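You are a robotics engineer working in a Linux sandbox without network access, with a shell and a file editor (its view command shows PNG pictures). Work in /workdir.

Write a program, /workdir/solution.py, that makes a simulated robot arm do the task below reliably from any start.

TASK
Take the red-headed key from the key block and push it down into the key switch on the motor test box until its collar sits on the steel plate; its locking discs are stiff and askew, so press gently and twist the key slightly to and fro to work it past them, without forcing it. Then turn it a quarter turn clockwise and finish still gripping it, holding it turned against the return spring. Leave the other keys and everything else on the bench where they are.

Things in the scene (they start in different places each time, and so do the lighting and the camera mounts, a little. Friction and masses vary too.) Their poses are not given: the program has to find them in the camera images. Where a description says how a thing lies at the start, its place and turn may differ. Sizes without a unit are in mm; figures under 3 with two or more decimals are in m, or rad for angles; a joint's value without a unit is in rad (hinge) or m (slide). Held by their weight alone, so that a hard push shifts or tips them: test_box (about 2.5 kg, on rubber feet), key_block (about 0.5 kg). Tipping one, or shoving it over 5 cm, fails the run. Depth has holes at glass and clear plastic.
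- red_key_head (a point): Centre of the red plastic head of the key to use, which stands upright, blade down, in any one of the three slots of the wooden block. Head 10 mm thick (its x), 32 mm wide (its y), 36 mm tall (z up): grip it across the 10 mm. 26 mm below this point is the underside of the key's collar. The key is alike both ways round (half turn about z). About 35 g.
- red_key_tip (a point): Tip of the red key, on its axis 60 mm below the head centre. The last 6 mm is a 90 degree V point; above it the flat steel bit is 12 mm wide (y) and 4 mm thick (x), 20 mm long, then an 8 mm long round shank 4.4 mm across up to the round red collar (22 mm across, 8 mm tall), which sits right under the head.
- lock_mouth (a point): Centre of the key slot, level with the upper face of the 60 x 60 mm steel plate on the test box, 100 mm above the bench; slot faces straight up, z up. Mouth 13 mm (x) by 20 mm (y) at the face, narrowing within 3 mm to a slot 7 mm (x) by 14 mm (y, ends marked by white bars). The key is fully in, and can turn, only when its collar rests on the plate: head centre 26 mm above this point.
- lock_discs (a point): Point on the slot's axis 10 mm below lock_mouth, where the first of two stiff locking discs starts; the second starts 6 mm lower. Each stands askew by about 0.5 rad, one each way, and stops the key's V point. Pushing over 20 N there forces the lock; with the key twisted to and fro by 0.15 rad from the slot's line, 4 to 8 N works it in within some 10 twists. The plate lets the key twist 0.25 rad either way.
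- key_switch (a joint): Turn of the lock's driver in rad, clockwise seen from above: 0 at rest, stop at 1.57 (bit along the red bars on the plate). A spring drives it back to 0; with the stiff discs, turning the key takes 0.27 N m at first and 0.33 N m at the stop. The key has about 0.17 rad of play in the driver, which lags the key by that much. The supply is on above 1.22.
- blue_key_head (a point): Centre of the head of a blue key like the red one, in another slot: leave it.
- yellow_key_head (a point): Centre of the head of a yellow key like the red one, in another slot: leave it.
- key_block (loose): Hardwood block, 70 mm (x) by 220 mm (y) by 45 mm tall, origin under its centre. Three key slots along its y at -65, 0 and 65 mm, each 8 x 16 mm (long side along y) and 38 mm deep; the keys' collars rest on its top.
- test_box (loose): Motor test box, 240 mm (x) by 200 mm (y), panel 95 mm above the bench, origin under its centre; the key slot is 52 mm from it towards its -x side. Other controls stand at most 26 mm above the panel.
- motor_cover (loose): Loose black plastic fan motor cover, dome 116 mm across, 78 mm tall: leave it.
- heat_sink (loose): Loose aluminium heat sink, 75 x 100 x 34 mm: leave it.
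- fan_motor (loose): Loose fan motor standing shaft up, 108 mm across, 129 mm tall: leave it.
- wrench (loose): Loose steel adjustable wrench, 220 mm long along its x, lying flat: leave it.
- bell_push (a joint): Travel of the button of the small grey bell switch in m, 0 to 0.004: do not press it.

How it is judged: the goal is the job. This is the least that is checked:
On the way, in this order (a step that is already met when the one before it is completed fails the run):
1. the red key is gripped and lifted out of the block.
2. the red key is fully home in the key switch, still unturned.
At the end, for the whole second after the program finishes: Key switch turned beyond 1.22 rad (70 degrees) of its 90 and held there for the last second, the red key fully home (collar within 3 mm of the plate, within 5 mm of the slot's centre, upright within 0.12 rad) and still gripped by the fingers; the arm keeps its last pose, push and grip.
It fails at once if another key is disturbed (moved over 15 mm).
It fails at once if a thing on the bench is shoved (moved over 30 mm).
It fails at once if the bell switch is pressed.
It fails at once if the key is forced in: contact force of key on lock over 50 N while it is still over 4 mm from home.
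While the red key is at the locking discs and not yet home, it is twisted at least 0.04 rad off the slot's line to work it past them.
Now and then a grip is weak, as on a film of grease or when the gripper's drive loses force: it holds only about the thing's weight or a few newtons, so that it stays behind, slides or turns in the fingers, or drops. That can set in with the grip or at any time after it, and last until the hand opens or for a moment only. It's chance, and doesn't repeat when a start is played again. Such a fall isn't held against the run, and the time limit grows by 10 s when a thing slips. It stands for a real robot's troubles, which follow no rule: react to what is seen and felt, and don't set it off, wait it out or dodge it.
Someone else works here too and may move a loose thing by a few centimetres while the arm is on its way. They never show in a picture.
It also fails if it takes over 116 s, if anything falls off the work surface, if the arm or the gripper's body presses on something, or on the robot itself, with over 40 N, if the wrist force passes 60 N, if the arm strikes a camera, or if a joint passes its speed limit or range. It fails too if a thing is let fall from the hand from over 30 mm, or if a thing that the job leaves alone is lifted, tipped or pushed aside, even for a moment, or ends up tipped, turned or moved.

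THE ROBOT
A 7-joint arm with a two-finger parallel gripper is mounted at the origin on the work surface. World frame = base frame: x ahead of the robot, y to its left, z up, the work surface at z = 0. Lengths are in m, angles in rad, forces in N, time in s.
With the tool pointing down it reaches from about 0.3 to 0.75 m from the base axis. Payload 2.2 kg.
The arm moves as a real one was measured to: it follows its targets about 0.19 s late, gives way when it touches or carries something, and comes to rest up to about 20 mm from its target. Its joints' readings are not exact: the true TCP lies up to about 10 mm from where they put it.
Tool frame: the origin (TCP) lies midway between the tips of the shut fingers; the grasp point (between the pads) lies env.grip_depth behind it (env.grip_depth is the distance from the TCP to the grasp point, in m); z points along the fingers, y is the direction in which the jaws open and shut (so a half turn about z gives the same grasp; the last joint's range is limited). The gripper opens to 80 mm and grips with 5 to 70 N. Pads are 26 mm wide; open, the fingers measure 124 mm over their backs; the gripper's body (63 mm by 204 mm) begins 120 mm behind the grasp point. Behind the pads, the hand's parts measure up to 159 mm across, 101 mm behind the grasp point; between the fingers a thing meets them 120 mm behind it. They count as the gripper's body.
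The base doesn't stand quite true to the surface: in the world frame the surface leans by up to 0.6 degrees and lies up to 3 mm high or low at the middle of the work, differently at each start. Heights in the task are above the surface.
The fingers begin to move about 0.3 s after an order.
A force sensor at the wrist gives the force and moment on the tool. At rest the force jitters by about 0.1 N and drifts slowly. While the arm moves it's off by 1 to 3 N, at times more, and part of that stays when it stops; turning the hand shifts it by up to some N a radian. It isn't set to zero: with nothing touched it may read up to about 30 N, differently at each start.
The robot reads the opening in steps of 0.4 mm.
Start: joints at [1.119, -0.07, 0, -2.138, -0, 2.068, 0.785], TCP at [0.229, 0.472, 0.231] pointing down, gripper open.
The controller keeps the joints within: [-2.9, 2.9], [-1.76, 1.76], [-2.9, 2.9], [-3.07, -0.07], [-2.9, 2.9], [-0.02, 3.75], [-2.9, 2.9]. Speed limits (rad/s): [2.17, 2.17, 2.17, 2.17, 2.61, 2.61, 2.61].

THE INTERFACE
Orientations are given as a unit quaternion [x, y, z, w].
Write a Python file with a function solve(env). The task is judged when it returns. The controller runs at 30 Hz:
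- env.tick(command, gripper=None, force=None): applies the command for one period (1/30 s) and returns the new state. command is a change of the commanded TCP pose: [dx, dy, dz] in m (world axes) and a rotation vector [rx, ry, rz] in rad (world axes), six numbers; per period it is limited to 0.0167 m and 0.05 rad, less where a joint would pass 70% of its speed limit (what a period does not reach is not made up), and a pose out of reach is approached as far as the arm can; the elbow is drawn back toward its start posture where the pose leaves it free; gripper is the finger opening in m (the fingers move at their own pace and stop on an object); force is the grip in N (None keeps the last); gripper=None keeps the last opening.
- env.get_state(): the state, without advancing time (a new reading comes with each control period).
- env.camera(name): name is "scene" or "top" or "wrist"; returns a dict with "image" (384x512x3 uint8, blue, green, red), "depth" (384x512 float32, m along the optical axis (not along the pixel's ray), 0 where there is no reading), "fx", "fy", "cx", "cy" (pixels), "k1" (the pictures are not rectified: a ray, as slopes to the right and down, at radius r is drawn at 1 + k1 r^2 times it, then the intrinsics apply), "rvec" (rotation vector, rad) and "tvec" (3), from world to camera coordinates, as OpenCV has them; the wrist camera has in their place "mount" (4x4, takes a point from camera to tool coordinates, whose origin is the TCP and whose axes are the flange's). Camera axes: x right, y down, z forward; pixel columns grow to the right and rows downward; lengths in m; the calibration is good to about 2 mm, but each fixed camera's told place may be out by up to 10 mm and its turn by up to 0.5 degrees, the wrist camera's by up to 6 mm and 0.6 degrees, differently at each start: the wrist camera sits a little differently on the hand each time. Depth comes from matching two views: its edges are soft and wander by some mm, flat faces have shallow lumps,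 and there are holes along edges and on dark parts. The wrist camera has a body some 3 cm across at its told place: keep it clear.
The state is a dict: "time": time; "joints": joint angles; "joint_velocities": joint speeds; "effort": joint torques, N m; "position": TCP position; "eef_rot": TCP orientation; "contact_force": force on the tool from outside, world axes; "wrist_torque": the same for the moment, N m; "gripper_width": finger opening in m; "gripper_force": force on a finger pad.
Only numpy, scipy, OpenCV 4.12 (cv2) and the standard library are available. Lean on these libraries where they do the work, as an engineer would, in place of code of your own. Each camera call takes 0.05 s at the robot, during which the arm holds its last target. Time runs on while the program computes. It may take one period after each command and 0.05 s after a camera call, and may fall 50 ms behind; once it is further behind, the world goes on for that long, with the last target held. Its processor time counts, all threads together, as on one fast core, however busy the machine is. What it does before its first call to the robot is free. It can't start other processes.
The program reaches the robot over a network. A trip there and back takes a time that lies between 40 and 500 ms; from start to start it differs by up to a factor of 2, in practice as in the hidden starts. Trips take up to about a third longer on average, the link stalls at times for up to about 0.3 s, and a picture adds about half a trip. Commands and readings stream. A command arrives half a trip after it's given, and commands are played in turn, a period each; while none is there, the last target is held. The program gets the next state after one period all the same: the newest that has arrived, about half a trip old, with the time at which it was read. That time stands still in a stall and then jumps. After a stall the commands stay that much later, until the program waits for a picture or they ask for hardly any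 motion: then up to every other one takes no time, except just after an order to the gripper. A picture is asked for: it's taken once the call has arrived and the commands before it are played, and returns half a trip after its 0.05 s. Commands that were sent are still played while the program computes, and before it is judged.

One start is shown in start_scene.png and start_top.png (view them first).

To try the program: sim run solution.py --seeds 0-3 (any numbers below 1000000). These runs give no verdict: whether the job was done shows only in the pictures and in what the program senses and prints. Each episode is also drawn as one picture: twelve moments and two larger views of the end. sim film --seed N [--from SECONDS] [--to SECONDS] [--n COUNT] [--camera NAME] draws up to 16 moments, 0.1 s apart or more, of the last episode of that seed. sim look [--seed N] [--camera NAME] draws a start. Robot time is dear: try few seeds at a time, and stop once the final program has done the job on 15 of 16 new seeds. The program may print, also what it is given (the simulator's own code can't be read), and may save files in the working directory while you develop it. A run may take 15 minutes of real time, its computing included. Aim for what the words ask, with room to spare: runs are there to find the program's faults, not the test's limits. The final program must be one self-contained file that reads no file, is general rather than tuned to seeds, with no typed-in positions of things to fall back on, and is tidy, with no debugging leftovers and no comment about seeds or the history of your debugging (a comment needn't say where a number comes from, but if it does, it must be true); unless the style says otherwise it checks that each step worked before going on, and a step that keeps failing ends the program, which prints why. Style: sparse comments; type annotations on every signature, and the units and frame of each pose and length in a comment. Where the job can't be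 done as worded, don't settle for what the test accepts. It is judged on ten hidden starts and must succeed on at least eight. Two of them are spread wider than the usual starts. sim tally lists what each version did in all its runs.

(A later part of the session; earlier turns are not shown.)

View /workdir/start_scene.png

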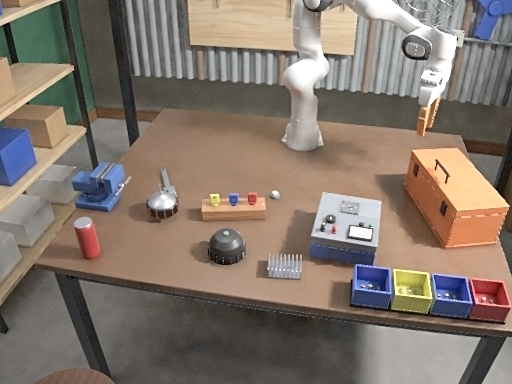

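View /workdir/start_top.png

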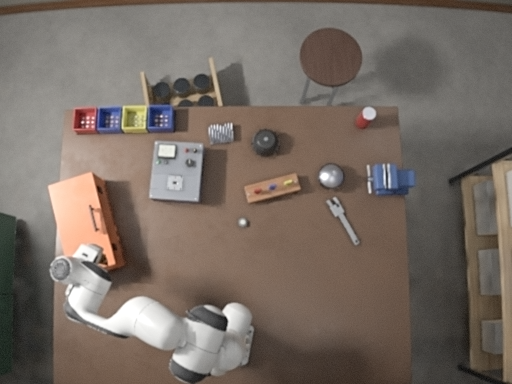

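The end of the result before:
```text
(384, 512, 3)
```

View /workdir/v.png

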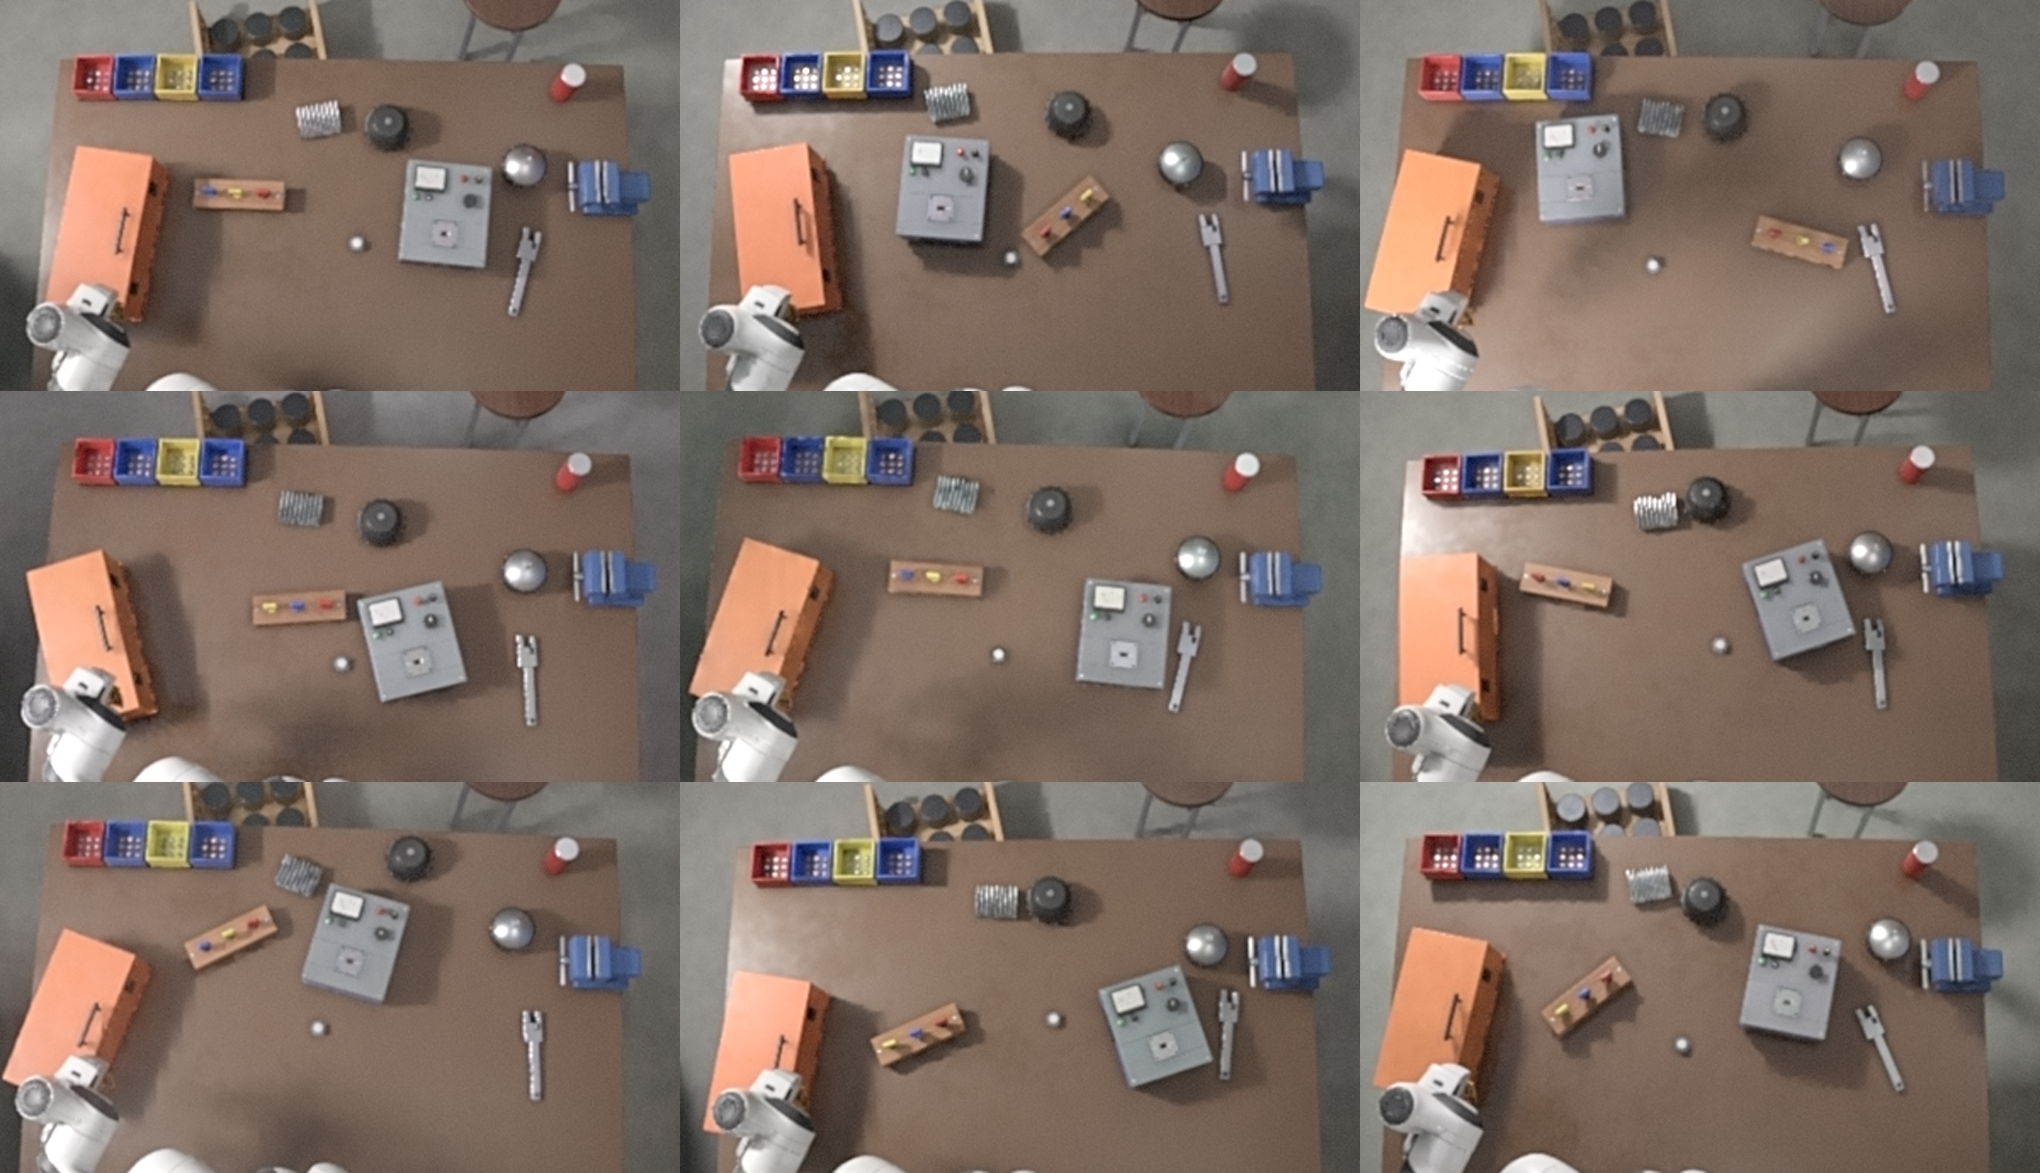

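```bash
cd /workdir; mkdir -p logs; cat > base.py <<'E'
import cv2, numpy as np, pickle
from scipy.spatial.transform import Rotation as Rot
def rays(c):
    K=np.array([[c['fx'],0,c['cx']],[0,c['fy'],c['cy']],[0,0,1]])
    uv=np.mgrid[0:384,0:512][::-1].reshape(2,-1).T.astype(np.float32)
    xy=cv2.undistortPoints(uv[:,None],K,np.array([c['k1'],0,0,0]))[:,0]
    return np.c_[xy,np.ones(len(xy))].reshape(384,512,3)
def coarse(c):
    P=rays(c)*c['depth'][...,None]
    W=(P-c['tvec'])@cv2.Rodrigues(c['rvec'])[0]
    r=np.hypot(W[...,0],W[...,1]); ok=(c['depth']>0)&(r>.2)&(r<.95)&(W[...,0]>0.1)
    m=ok&(abs(W[...,2])<.03)
    for t in(.012,.008,.008):
        p=W[m][::5]; a=np.linalg.lstsq(np.c_[p[:,:2],np.ones(len(p))],p[:,2],rcond=None)[0]
        h=W[...,2]-W[...,:2]@a[:2]-a[2]; m=ok&(abs(h)<t)
    out=[]
    for lo,hi,size in((.07,.135,(.2,.24)),(.028,.1,(.07,.22))):
        m=(ok&(h>lo)&(h<hi)).astype(np.uint8)
        n,l=cv2.connectedComponents(cv2.morphologyEx(m,cv2.MORPH_OPEN,np.ones((3,3))))
        best=None
        for i in range(1,n):
            p=W[l==i][:,:2].astype(np.float32)
            if len(p)<100: continue
            ce,(w,hh),an=cv2.minAreaRect(p); an=np.radians(an)
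            if w<hh: w,hh,an=hh,w,an+np.pi/2
            e=abs(hh-size[0])+abs(w-size[1])
            if best is None or e<best[0]: best=(e,np.array(ce),an,l==i)
        out.append(best)
    b=out[0]; by=(b[2]+np.pi/2)%np.pi-np.pi/2
    lock=b[1]-.052*np.array([np.cos(by),np.sin(by)])
    k=out[1]; ky=(k[2])%np.pi-np.pi/2
    im=c['image'].astype(float); red=(im[...,2]-im[...,1]*1.9>0)&k[3]
    rp=np.median(W[red][:,:2],0); ax=np.array([-np.sin(ky),np.cos(ky)])
    key=k[1]+ax*.065*np.round((rp-k[1])@ax/.065)
    return lock,by,key,ky
def down(yaw): return Rot.from_euler('z',yaw)*Rot.from_euler('x',np.pi)
class Arm:
    def __init__(s,env):
        s.env=env; s.s=env.get_state(); s.p=s.s['position'].copy(); s.R=Rot.from_quat(s.s['eef_rot']); s.log=[]; s.pics=[]; s.tag=''
    def step(s,p,R,g=None,f=None):
        s.s=s.env.tick(np.r_[p-s.p,(R*s.R.inv()).as_rotvec()],g,f); s.p=np.array(p); s.R=R
        s.log.append(dict(s.s,cp=s.p.copy(),cq=R.as_quat(),tag=s.tag))
    def move(s,p,R=None,v=.25,w=.8):
        R=s.R if R is None else R
        p0,R0=s.p.copy(),s.R; d=np.array(p)-p0; rv=(R*R0.inv()).as_rotvec()
        n=int(30*max(.3,1.5*np.linalg.norm(d)/v,1.5*np.linalg.norm(rv)/w))
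        for i in range(1,n+1):
            u=i/n;u=u*u*(3-2*u); s.step(p0+u*d,Rot.from_rotvec(u*rv)*R0)
    def wait(s,t,g=None,f=None):
        for i in range(int(t*30)): s.step(s.p,s.R,g if i==0 else None,f)
    def pic(s,tag,n='wrist'):
        c=s.env.camera(n); s.s=s.env.get_state(); c['state']=s.s; c['tag']=tag; s.pics.append(c)
        print(tag,s.s['time'],'err',np.round((s.s['position']-s.p)*1e3,1),np.round((Rot.from_quat(s.s['eef_rot'])*s.R.inv()).as_rotvec(),3),s.s['contact_force'].round(1),s.s['wrist_torque'].round(2))
        return c
E
cat base.py > probe1.py; cat >> probe1.py <<'E'
def solve(env):
    a=Arm(env); c=a.pic('top','top'); lock,by,key,ky=coarse(c); print(lock,by,key,ky)
    a.move(a.p+[0,0,.07]); a.wait(.5); a.pic('open80')
    a.move([*lock,.26],down(by+np.pi/2)); a.wait(.7); a.pic('lock26')
    a.move([*lock,.19]); a.wait(.7); a.pic('lock19')
    a.move([*lock,.15]); a.wait(.7); a.pic('lock15')
    a.wait(2,0.0,20); a.pic('shut'); a.wait(1.5,0.04); a.pic('open40')
    a.move([*lock,.22])
    a.move([*key,.2],down(ky+np.pi/2)); a.wait(.7); a.pic('key20')
    a.move([*key,.125]); a.wait(.7); a.pic('key125')
    a.tag='steps'
    for ax in range(3):
        for d in (2,2,2,-2,-2,-2):
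            p=a.p.copy(); p[ax]+=d*1e-3; a.step(p,a.R); a.wait(.7)
    for d in (2,2,2,-2,-2,-2):
        a.step(a.p,Rot.from_euler('z',d*.01)*a.R); a.wait(.7)
    pickle.dump((a.log,a.pics),open('logs/p1_%d.pkl'%int(abs(c['tvec'][0])*1e6),'wb'))
E
sim run probe1.py --seeds 0-1; python3 -c "
import pickle,cv2,numpy as np
R=[]
for f in('89404','58252'):
    l,p=pickle.load(open('logs/p1_%s.pkl'%f,'rb')); d={c['tag']:c for c in p}
    T=['lock19','shut','key20','key125']
    R.append(np.hstack([d[t]['image'] for t in T]))
    R.append(np.hstack([cv2.applyColorMap(np.clip((d[t]['depth']-.1)/.3*255,0,255).astype(np.uint8),cv2.COLORMAP_TURBO)*(d[t]['depth']>0)[...,None].astype(np.uint8) for t in T]))
cv2.imwrite('v.png',np.vstack(R))"
```

View /workdir/v.png

```text
seed 0: ran (38.38 s, 0.06 s of it while the program computed)
  peaks (forces smoothed over 0.04 s; joint_speed as a share of its limit): {'wrist_N': 1.93, 'joint_speed': 0.29}
  printed:
    top 0.2667 err [ 0.  0. -0.] [ 0. -0.  0.] [  5.1   9.6 -16.2] [ 0.23 -0.3  -0.11]
    [ 0.61672306 -0.20274671] 0.2771043582019963 [0.50445435 0.0073632 ] 0.21002349153210353
    open80 1.6083 err [ 2.   4.  -0.9] [ 0.015 -0.007  0.   ] [  5.   10.  -16.3] [ 0.2  -0.29 -0.11]
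    lock26 7.4 err [ 2.7  3.2 -4.1] [ 0.012 -0.01  -0.01 ] [  4.4   9.6 -16.2] [ 0.21 -0.29 -0.1 ]
    lock19 8.9333 err [-0.5  3.5 -5.6] [ 0.021  0.017 -0.002] [  4.1   9.7 -16.3] [ 0.18 -0.34 -0.1 ]
    lock15 10.3333 err [-1.4  3.8 -4. ] [0.022 0.016 0.004] [  4.4   9.5 -16. ] [ 0.18 -0.34 -0.1 ]
    shut 12.7333 err [-1.2  3.9 -5.3] [0.023 0.016 0.004] [  4.2   9.8 -16.4] [ 0.19 -0.34 -0.11]
    open40 14.7 err [-1.2  4.  -5.6] [0.023 0.016 0.004] [  4.2   9.6 -16.1] [ 0.18 -0.35 -0.11]
    key20 17.65 err [ 1.3  1.5 -2.3] [0.016 0.024 0.007] [  4.1   9.3 -16.7] [ 0.18 -0.37 -0.11]
    key125 19.2417 err [-3.4  2.9 -4.9] [0.021 0.022 0.004] [  4.2   9.8 -16.4] [ 0.19 -0.37 -0.11]
seed 1: ran (38.98 s, 0.06 s of it while the program computed)
  peaks (forces smoothed over 0.04 s; joint_speed as a share of its limit): {'wrist_N': 1.95, 'joint_speed': 0.28}
  printed:
    top 0.2917 err [ 0. -0.  0.] [-0. -0. -0.] [ 1.4 -9.3 -4.2] [-0.1   0.04 -0.12]
    [0.55644645 0.35783871] -0.04402804493146206 [ 0.45748156 -0.35447169] -0.39153661188290445
    open80 1.6667 err [ 2.   4.1 -0.8] [ 0.015 -0.007  0.   ] [ 1.6 -9.2 -4. ] [-0.13  0.05 -0.12]
    lock26 4.8917 err [ 2.2 -0.9 -2.9] [ 0.004 -0.015 -0.012] [ 1.7 -8.9 -4. ] [-0.17  0.03 -0.08]
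    lock19 6.4417 err [-0.4 -0.8 -5.2] [-0.006  0.014 -0.011] [ 1.3 -8.7 -4.3] [-0.15 -0.02 -0.06]
    lock15 7.9167 err [-1.9 -0.2 -3.4] [ 0.001  0.016 -0.012] [ 1.6 -9.  -4. ] [-0.16 -0.03 -0.08]
    shut 10.35 err [-2.1  0.3 -3.7] [ 0.004  0.018 -0.006] [ 1.5 -9.1 -3.8] [-0.17 -0.04 -0.07]
    open40 12.325 err [-2.1  0.3 -3.8] [ 0.004  0.019 -0.004] [ 1.9 -9.2 -4. ] [-0.17 -0.03 -0.07]
    key20 18.2167 err [-1.1  0.7 -2.5] [-0.007 -0.003 -0.009] [ 1.5 -9.1 -3.9] [-0.13  0.1  -0.11]
    key125 19.8083 err [-3.5  1.6 -5.4] [ 0.007  0.022 -0.01 ] [ 1.4 -9.6 -4.2] [-0.17  0.05 -0.11]
seed 0 drawn, picture: /workdir/pics/film_6_0.png
seed 1 drawn, picture: /workdir/pics/film_6_1.png
2 run
```

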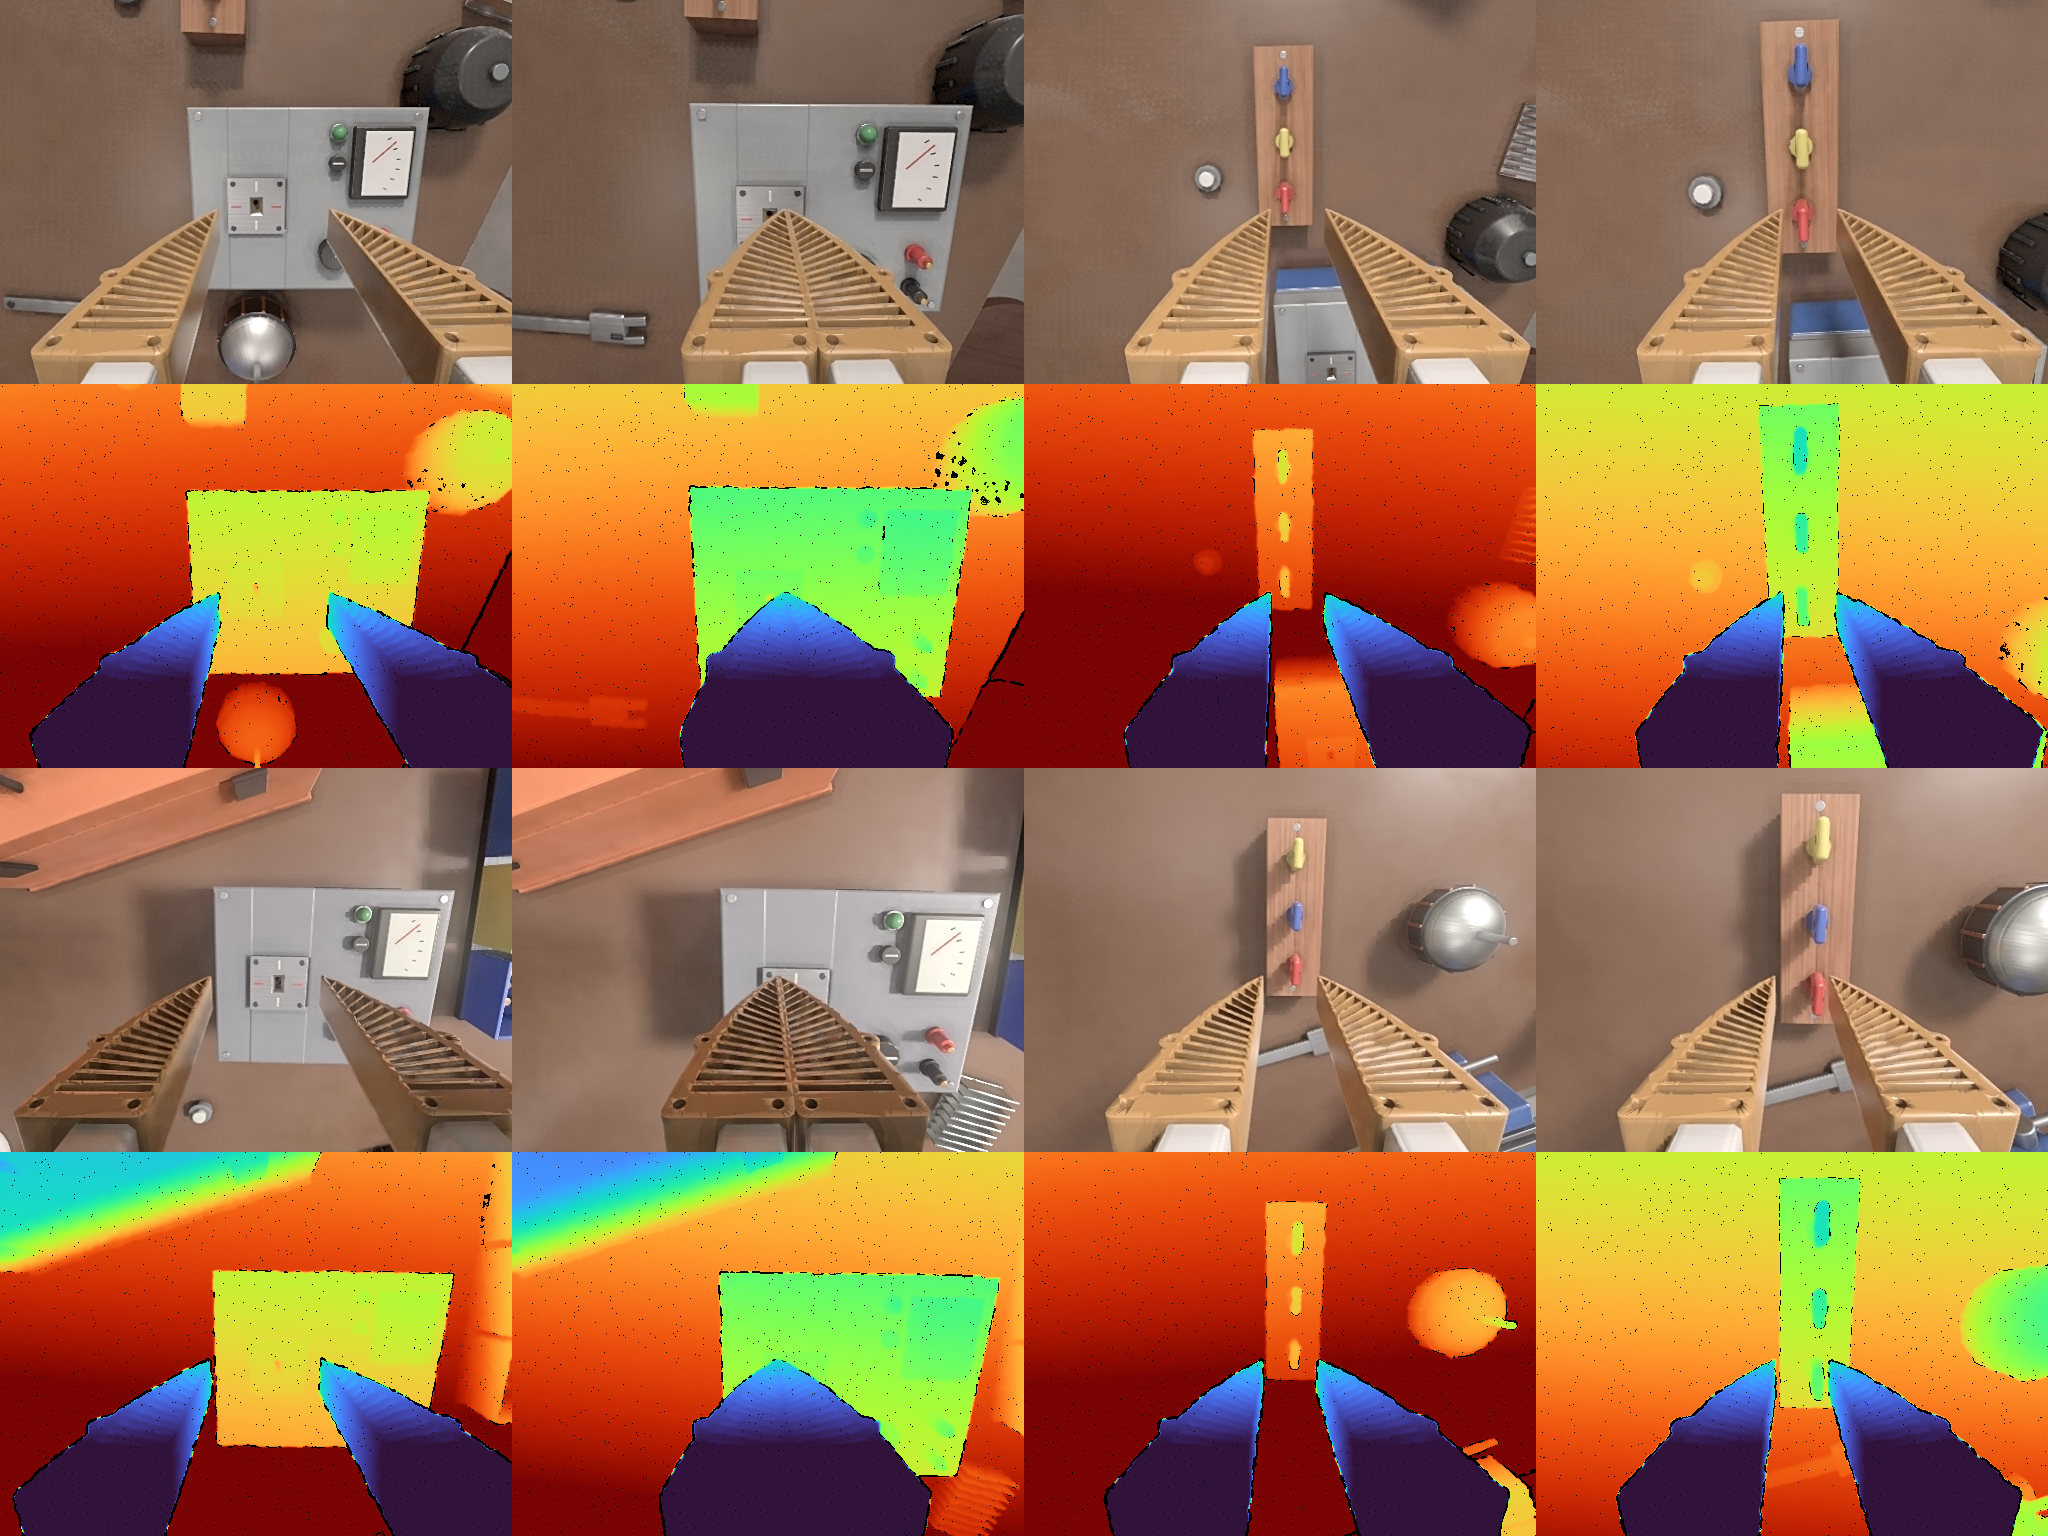

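```bash
cd /workdir; python3 -c "import matplotlib; print(matplotlib.__version__)"; cat > a1.py <<'E'
from base import *
np.set_printoptions(precision=2,suppress=True,linewidth=200)
def T_of(c):
    T=np.eye(4);T[:3,:3]=Rot.from_quat(c['state']['eef_rot']).as_matrix();T[:3,3]=c['state']['position'];return T@c['mount']
R=[]
for f in('89404','58252'):
    l,p=pickle.load(open('logs/p1_%s.pkl'%f,'rb')); d={c['tag']:c for c in p}
    st=[x for x in l if x['tag']=='steps']
    for i in range(21,len(st),22):
        x=st[i]; print((x['cp']-st[-1]['cp'])*1e3,(x['position']-st[0]['position'])*1e3,(Rot.from_quat(x['eef_rot'])*Rot.from_quat(st[0]['eef_rot']).inv()).as_rotvec()*1e3, x['contact_force'],x['wrist_torque'])
    R.append(np.hstack([cv2.resize(d[t]['image'][165:275,215:325],None,fx=6,fy=6,interpolation=cv2.INTER_CUBIC) for t in('lock19','open40','key125')]))
    for t in('lock26','lock19','lock15','key20','key125'):
        c=d[t];T=T_of(c);W=(rays(c)*c['depth'][...,None])@T[:3,:3].T+T[:3,3]
        for z0 in(0,.095 if 'lock' in t else .045):
            m=(c['depth']>0)&(abs(W[...,2]-z0)<.015);o=c['state']['position'][:2]
            for tol in(.005,.003,.002,.002):
                q=W[m];a=np.linalg.lstsq(np.c_[q[:,:2]-o,np.ones(len(q))],q[:,2],rcond=None)[0];h=W[...,2]-(W[...,:2]-o)@a[:2]-a[2];m=abs(h)<tol
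            print(t,z0,a*1e3,h[m].std()*1e3)
cv2.imwrite('v.png',np.vstack(R))
E
python3 a1.py
```

View /workdir/v.png

View /workdir/pics/film_6_0.png

```text
[2. 0. 0.] [ 1.36 -0.07  1.06] [-0.1  -2.59 -0.12] [  4.32   9.71 -16.11] [ 0.19 -0.36 -0.11]
[4. 0. 0.] [ 2.85 -0.11  2.22] [-0.37 -5.4  -0.09] [  4.67   9.78 -16.31] [ 0.2  -0.38 -0.11]
[6. 0. 0.] [ 4.32 -0.15  3.38] [-0.55 -8.21 -0.13] [  4.2   10.09 -15.84] [ 0.21 -0.34 -0.11]
[4. 0. 0.] [ 4.32 -0.16  3.38] [-0.71 -8.21 -0.07] [  4.16  10.17 -16.03] [ 0.2  -0.35 -0.11]
[2. 0. 0.] [ 4.32 -0.17  3.38] [-0.82 -8.21 -0.06] [  4.32  10.11 -16.  ] [ 0.21 -0.35 -0.11]
[0. 0. 0.] [ 4.32 -0.16  3.37] [-0.93 -8.2   0.02] [  4.27  10.07 -16.  ] [ 0.21 -0.35 -0.11]
[0. 2. 0.] [4.27 2.03 3.37] [-1.02 -8.12  0.43] [  4.55   9.46 -16.15] [ 0.19 -0.36 -0.11]
[0. 4. 0.] [4.22 4.07 3.37] [-1.1  -8.04  0.47] [  4.35   9.67 -16.48] [ 0.2  -0.35 -0.11]
[0. 6. 0.] [4.16 5.98 3.37] [-1.18 -7.97  0.43] [  4.34   9.86 -15.74] [ 0.2  -0.34 -0.11]
[0. 4. 0.] [4.22 3.93 3.37] [-1.3  -7.97 -3.61] [  4.16   9.49 -16.13] [ 0.19 -0.34 -0.11]
[0. 2. 0.] [4.26 2.25 3.37] [-1.39 -7.96 -6.9 ] [  4.51   9.94 -16.37] [ 0.2  -0.36 -0.11]
[0. 0. 0.] [4.3  0.65 3.37] [ -1.47  -7.96 -10.05] [  3.99   9.85 -16.17] [ 0.19 -0.34 -0.12]
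[0. 0. 2.] [4.3  0.65 3.37] [ -1.48  -7.96 -10.05] [  4.09  10.01 -16.23] [ 0.2  -0.34 -0.11]
[0. 0. 4.] [4.31 0.65 3.41] [ -1.48  -8.03 -10.05] [  4.23   9.9  -16.22] [ 0.2  -0.34 -0.12]
[0. 0. 6.] [5.07 0.64 5.22] [ -1.46 -11.63 -10.05] [  4.32   9.72 -15.88] [ 0.2  -0.35 -0.11]
[0. 0. 4.] [5.12 0.64 5.37] [ -1.46 -11.92 -10.06] [  4.39   9.76 -16.01] [ 0.2  -0.34 -0.11]
[0. 0. 2.] [5.13 0.65 5.37] [ -1.46 -11.92 -10.05] [  4.49   9.88 -16.04] [ 0.2  -0.34 -0.1 ]
[0. 0. 0.] [4.15 0.63 4.59] [ -1.49 -10.06 -10.06] [  4.31   9.95 -15.98] [ 0.21 -0.34 -0.11]
[0. 0. 0.] [4.15 0.67 4.59] [ -2.54 -10.15  -4.86] [  4.14   9.96 -15.8 ] [ 0.21 -0.33 -0.11]
[0. 0. 0.] [4.15 0.64 4.59] [ -2.46 -10.54  14.82] [  4.35   9.72 -16.01] [ 0.21 -0.34 -0.11]
[0. 0. 0.] [4.15 0.62 4.59] [ -2.26 -10.93  34.9 ] [  4.52   9.6  -15.94] [ 0.21 -0.35 -0.11]
[0. 0. 0.] [4.15 0.27 4.59] [ -2.28 -10.94  34.76] [  4.44   9.67 -16.13] [ 0.21 -0.35 -0.11]
[0. 0. 0.] [ 4.15 -0.05  4.59] [ -2.5  -10.69  21.68] [  4.09   9.63 -15.76] [ 0.2  -0.33 -0.11]
[0. 0. 0.] [ 4.16 -0.08  4.59] [ -2.83 -10.3    1.97] [  4.14   9.71 -15.89] [ 0.2  -0.33 -0.11]
lock26 0 [ -9.31 -20.84   4.16] 0.8218119305663659
lock26 0.095 [ -8.15 -20.55  99.89] 0.7689336088927771
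lock19 0 [ -9.84 -23.88   4.32] 0.76605297997178
lock19 0.095 [ -8.63 -23.72 100.06] 0.7154785187295035
lock15 0 [ -9.55 -23.61   4.31] 0.7411770946288323
lock15 0.095 [ -8.58 -23.41 100.03] 0.6944789169819479
key20 0 [ -1.94 -20.31   4.84] 0.7747621240189542
key20 0.045 [-13.51 -22.59  49.96] 0.8086334818922538
key125 0 [ -1.84 -17.81   4.99] 0.7160417771800468
key125 0.045 [-17.96 -20.82  50.15] 0.7894574186415567
[2. 0. 0.] [2.26 1.02 0.78] [ 1.62 -3.82  2.49] [ 1.82 -9.18 -4.26] [-0.17  0.05 -0.13]
[4. 0. 0.] [4.91 2.3  1.5 ] [  6.41 -10.09   4.26] [ 1.81 -9.11 -4.4 ] [-0.17  0.07 -0.12]
[6. 0. 0.] [7.3  3.38 2.32] [  9.78 -15.33   6.13] [ 1.36 -9.09 -4.44] [-0.18  0.09 -0.11]
[4. 0. 0.] [6.84 2.87 2.14] [ 12.96 -17.41   3.55] [ 1.45 -9.06 -4.05] [-0.19  0.09 -0.12]
[2. 0. 0.] [6.49 2.49 2.03] [ 15.52 -19.14   1.52] [ 1.57 -9.04 -3.95] [-0.18  0.1  -0.11]
[0. 0. 0.] [5.76 1.6  1.95] [ 15.94 -19.26   1.14] [ 1.37 -9.   -4.1 ] [-0.19  0.09 -0.11]
[0. 2. 0.] [6.93 3.18 1.89] [ 16.72 -19.65   5.38] [ 1.83 -9.07 -4.08] [-0.2   0.09 -0.11]
[0. 4. 0.] [7.81 4.43 1.82] [ 17.38 -19.92   8.58] [ 1.89 -8.98 -4.3 ] [-0.19  0.09 -0.11]
[0. 6. 0.] [7.91 6.23 1.17] [ 18.94 -18.93  11.46] [ 1.73 -9.12 -4.43] [-0.19  0.09 -0.12]
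[0. 4. 0.] [6.75 4.66 1.26] [ 18.55 -18.84   8.94] [ 1.64 -9.2  -4.29] [-0.2   0.1  -0.11]
[0. 2. 0.] [5.81 3.43 1.25] [ 18.32 -18.67   7.  ] [ 1.55 -8.93 -4.06] [-0.19  0.1  -0.12]
[0. 0. 0.] [4.9  2.25 1.24] [ 18.09 -18.51   5.05] [ 1.59 -9.27 -4.14] [-0.19  0.1  -0.12]
[0. 0. 2.] [5.33 2.26 2.17] [ 17.24 -19.86   5.76] [ 1.38 -9.08 -4.29] [-0.19  0.1  -0.11]
[0. 0. 4.] [5.92 1.87 4.09] [ 15.3  -22.56   6.1 ] [ 1.32 -9.19 -4.01] [-0.18  0.1  -0.11]
[0. 0. 6.] [6.44 1.52 5.83] [ 13.53 -24.99   6.35] [ 1.53 -8.94 -4.02] [-0.18  0.1  -0.11]
[0. 0. 4.] [6.41 1.48 5.84] [ 13.52 -25.     6.43] [ 1.62 -9.07 -4.12] [-0.19  0.11 -0.11]
[0. 0. 2.] [6.39 1.45 5.84] [ 13.53 -25.     6.47] [ 1.48 -9.03 -4.1 ] [-0.18  0.1  -0.11]
[0. 0. 0.] [5.94 1.76 5.37] [ 14.2  -24.14   6.49] [ 1.44 -9.07 -4.05] [-0.18  0.11 -0.11]
[0. 0. 0.] [6.19 2.13 5.35] [ 12.29 -22.54  11.04] [ 1.2  -9.15 -4.27] [-0.18  0.11 -0.12]
[0. 0. 0.] [6.13 2.05 5.34] [ 12.29 -22.61  28.92] [ 1.23 -9.36 -3.88] [-0.18  0.1  -0.11]
[0. 0. 0.] [6.11 2.04 5.34] [ 12.44 -22.8   48.75] [ 1.37 -9.01 -3.78] [-0.18  0.09 -0.11]
[0. 0. 0.] [5.7  1.49 5.34] [ 12.43 -22.82  48.26] [ 1.25 -9.04 -3.65] [-0.18  0.09 -0.11]
[0. 0. 0.] [5.68 1.47 5.34] [ 12.3  -22.66  36.15] [ 1.62 -9.32 -4.19] [-0.19  0.09 -0.12]
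[0. 0. 0.] [5.66 1.45 5.34] [ 12.09 -22.4   16.31] [ 1.73 -8.97 -4.33] [-0.19  0.1  -0.12]
lock26 0 [  6.6  -19.21   4.12] 0.8220602709671462
lock26 0.095 [  5.79 -19.37  99.14] 0.7774256081315521
lock19 0 [  6.86 -19.42   3.92] 0.7671078273961291
lock19 0.095 [  5.75 -19.65  98.93] 0.7299491465567844
lock15 0 [  6.62 -19.11   3.75] 0.7362637457793781
lock15 0.095 [  5.67 -19.09  98.74] 0.6979483365463335
key20 0 [-19.56 -22.45   4.56] 0.7730865609043927
key20 0.045 [-15.68 -24.35  49.49] 0.786711530918198
key125 0 [-18.28 -21.17   4.35] 0.7145400278296906
key125 0.045 [-16.69 -22.49  49.31] 0.7327456153881446
Traceback (most recent call last):
  File "<string>", line 1, in <module>
    import matplotlib; print(matplotlib.__version__)
    ^^^^^^^^^^^^^^^^^
ModuleNotFoundError: No module named 'matplotlib'
```

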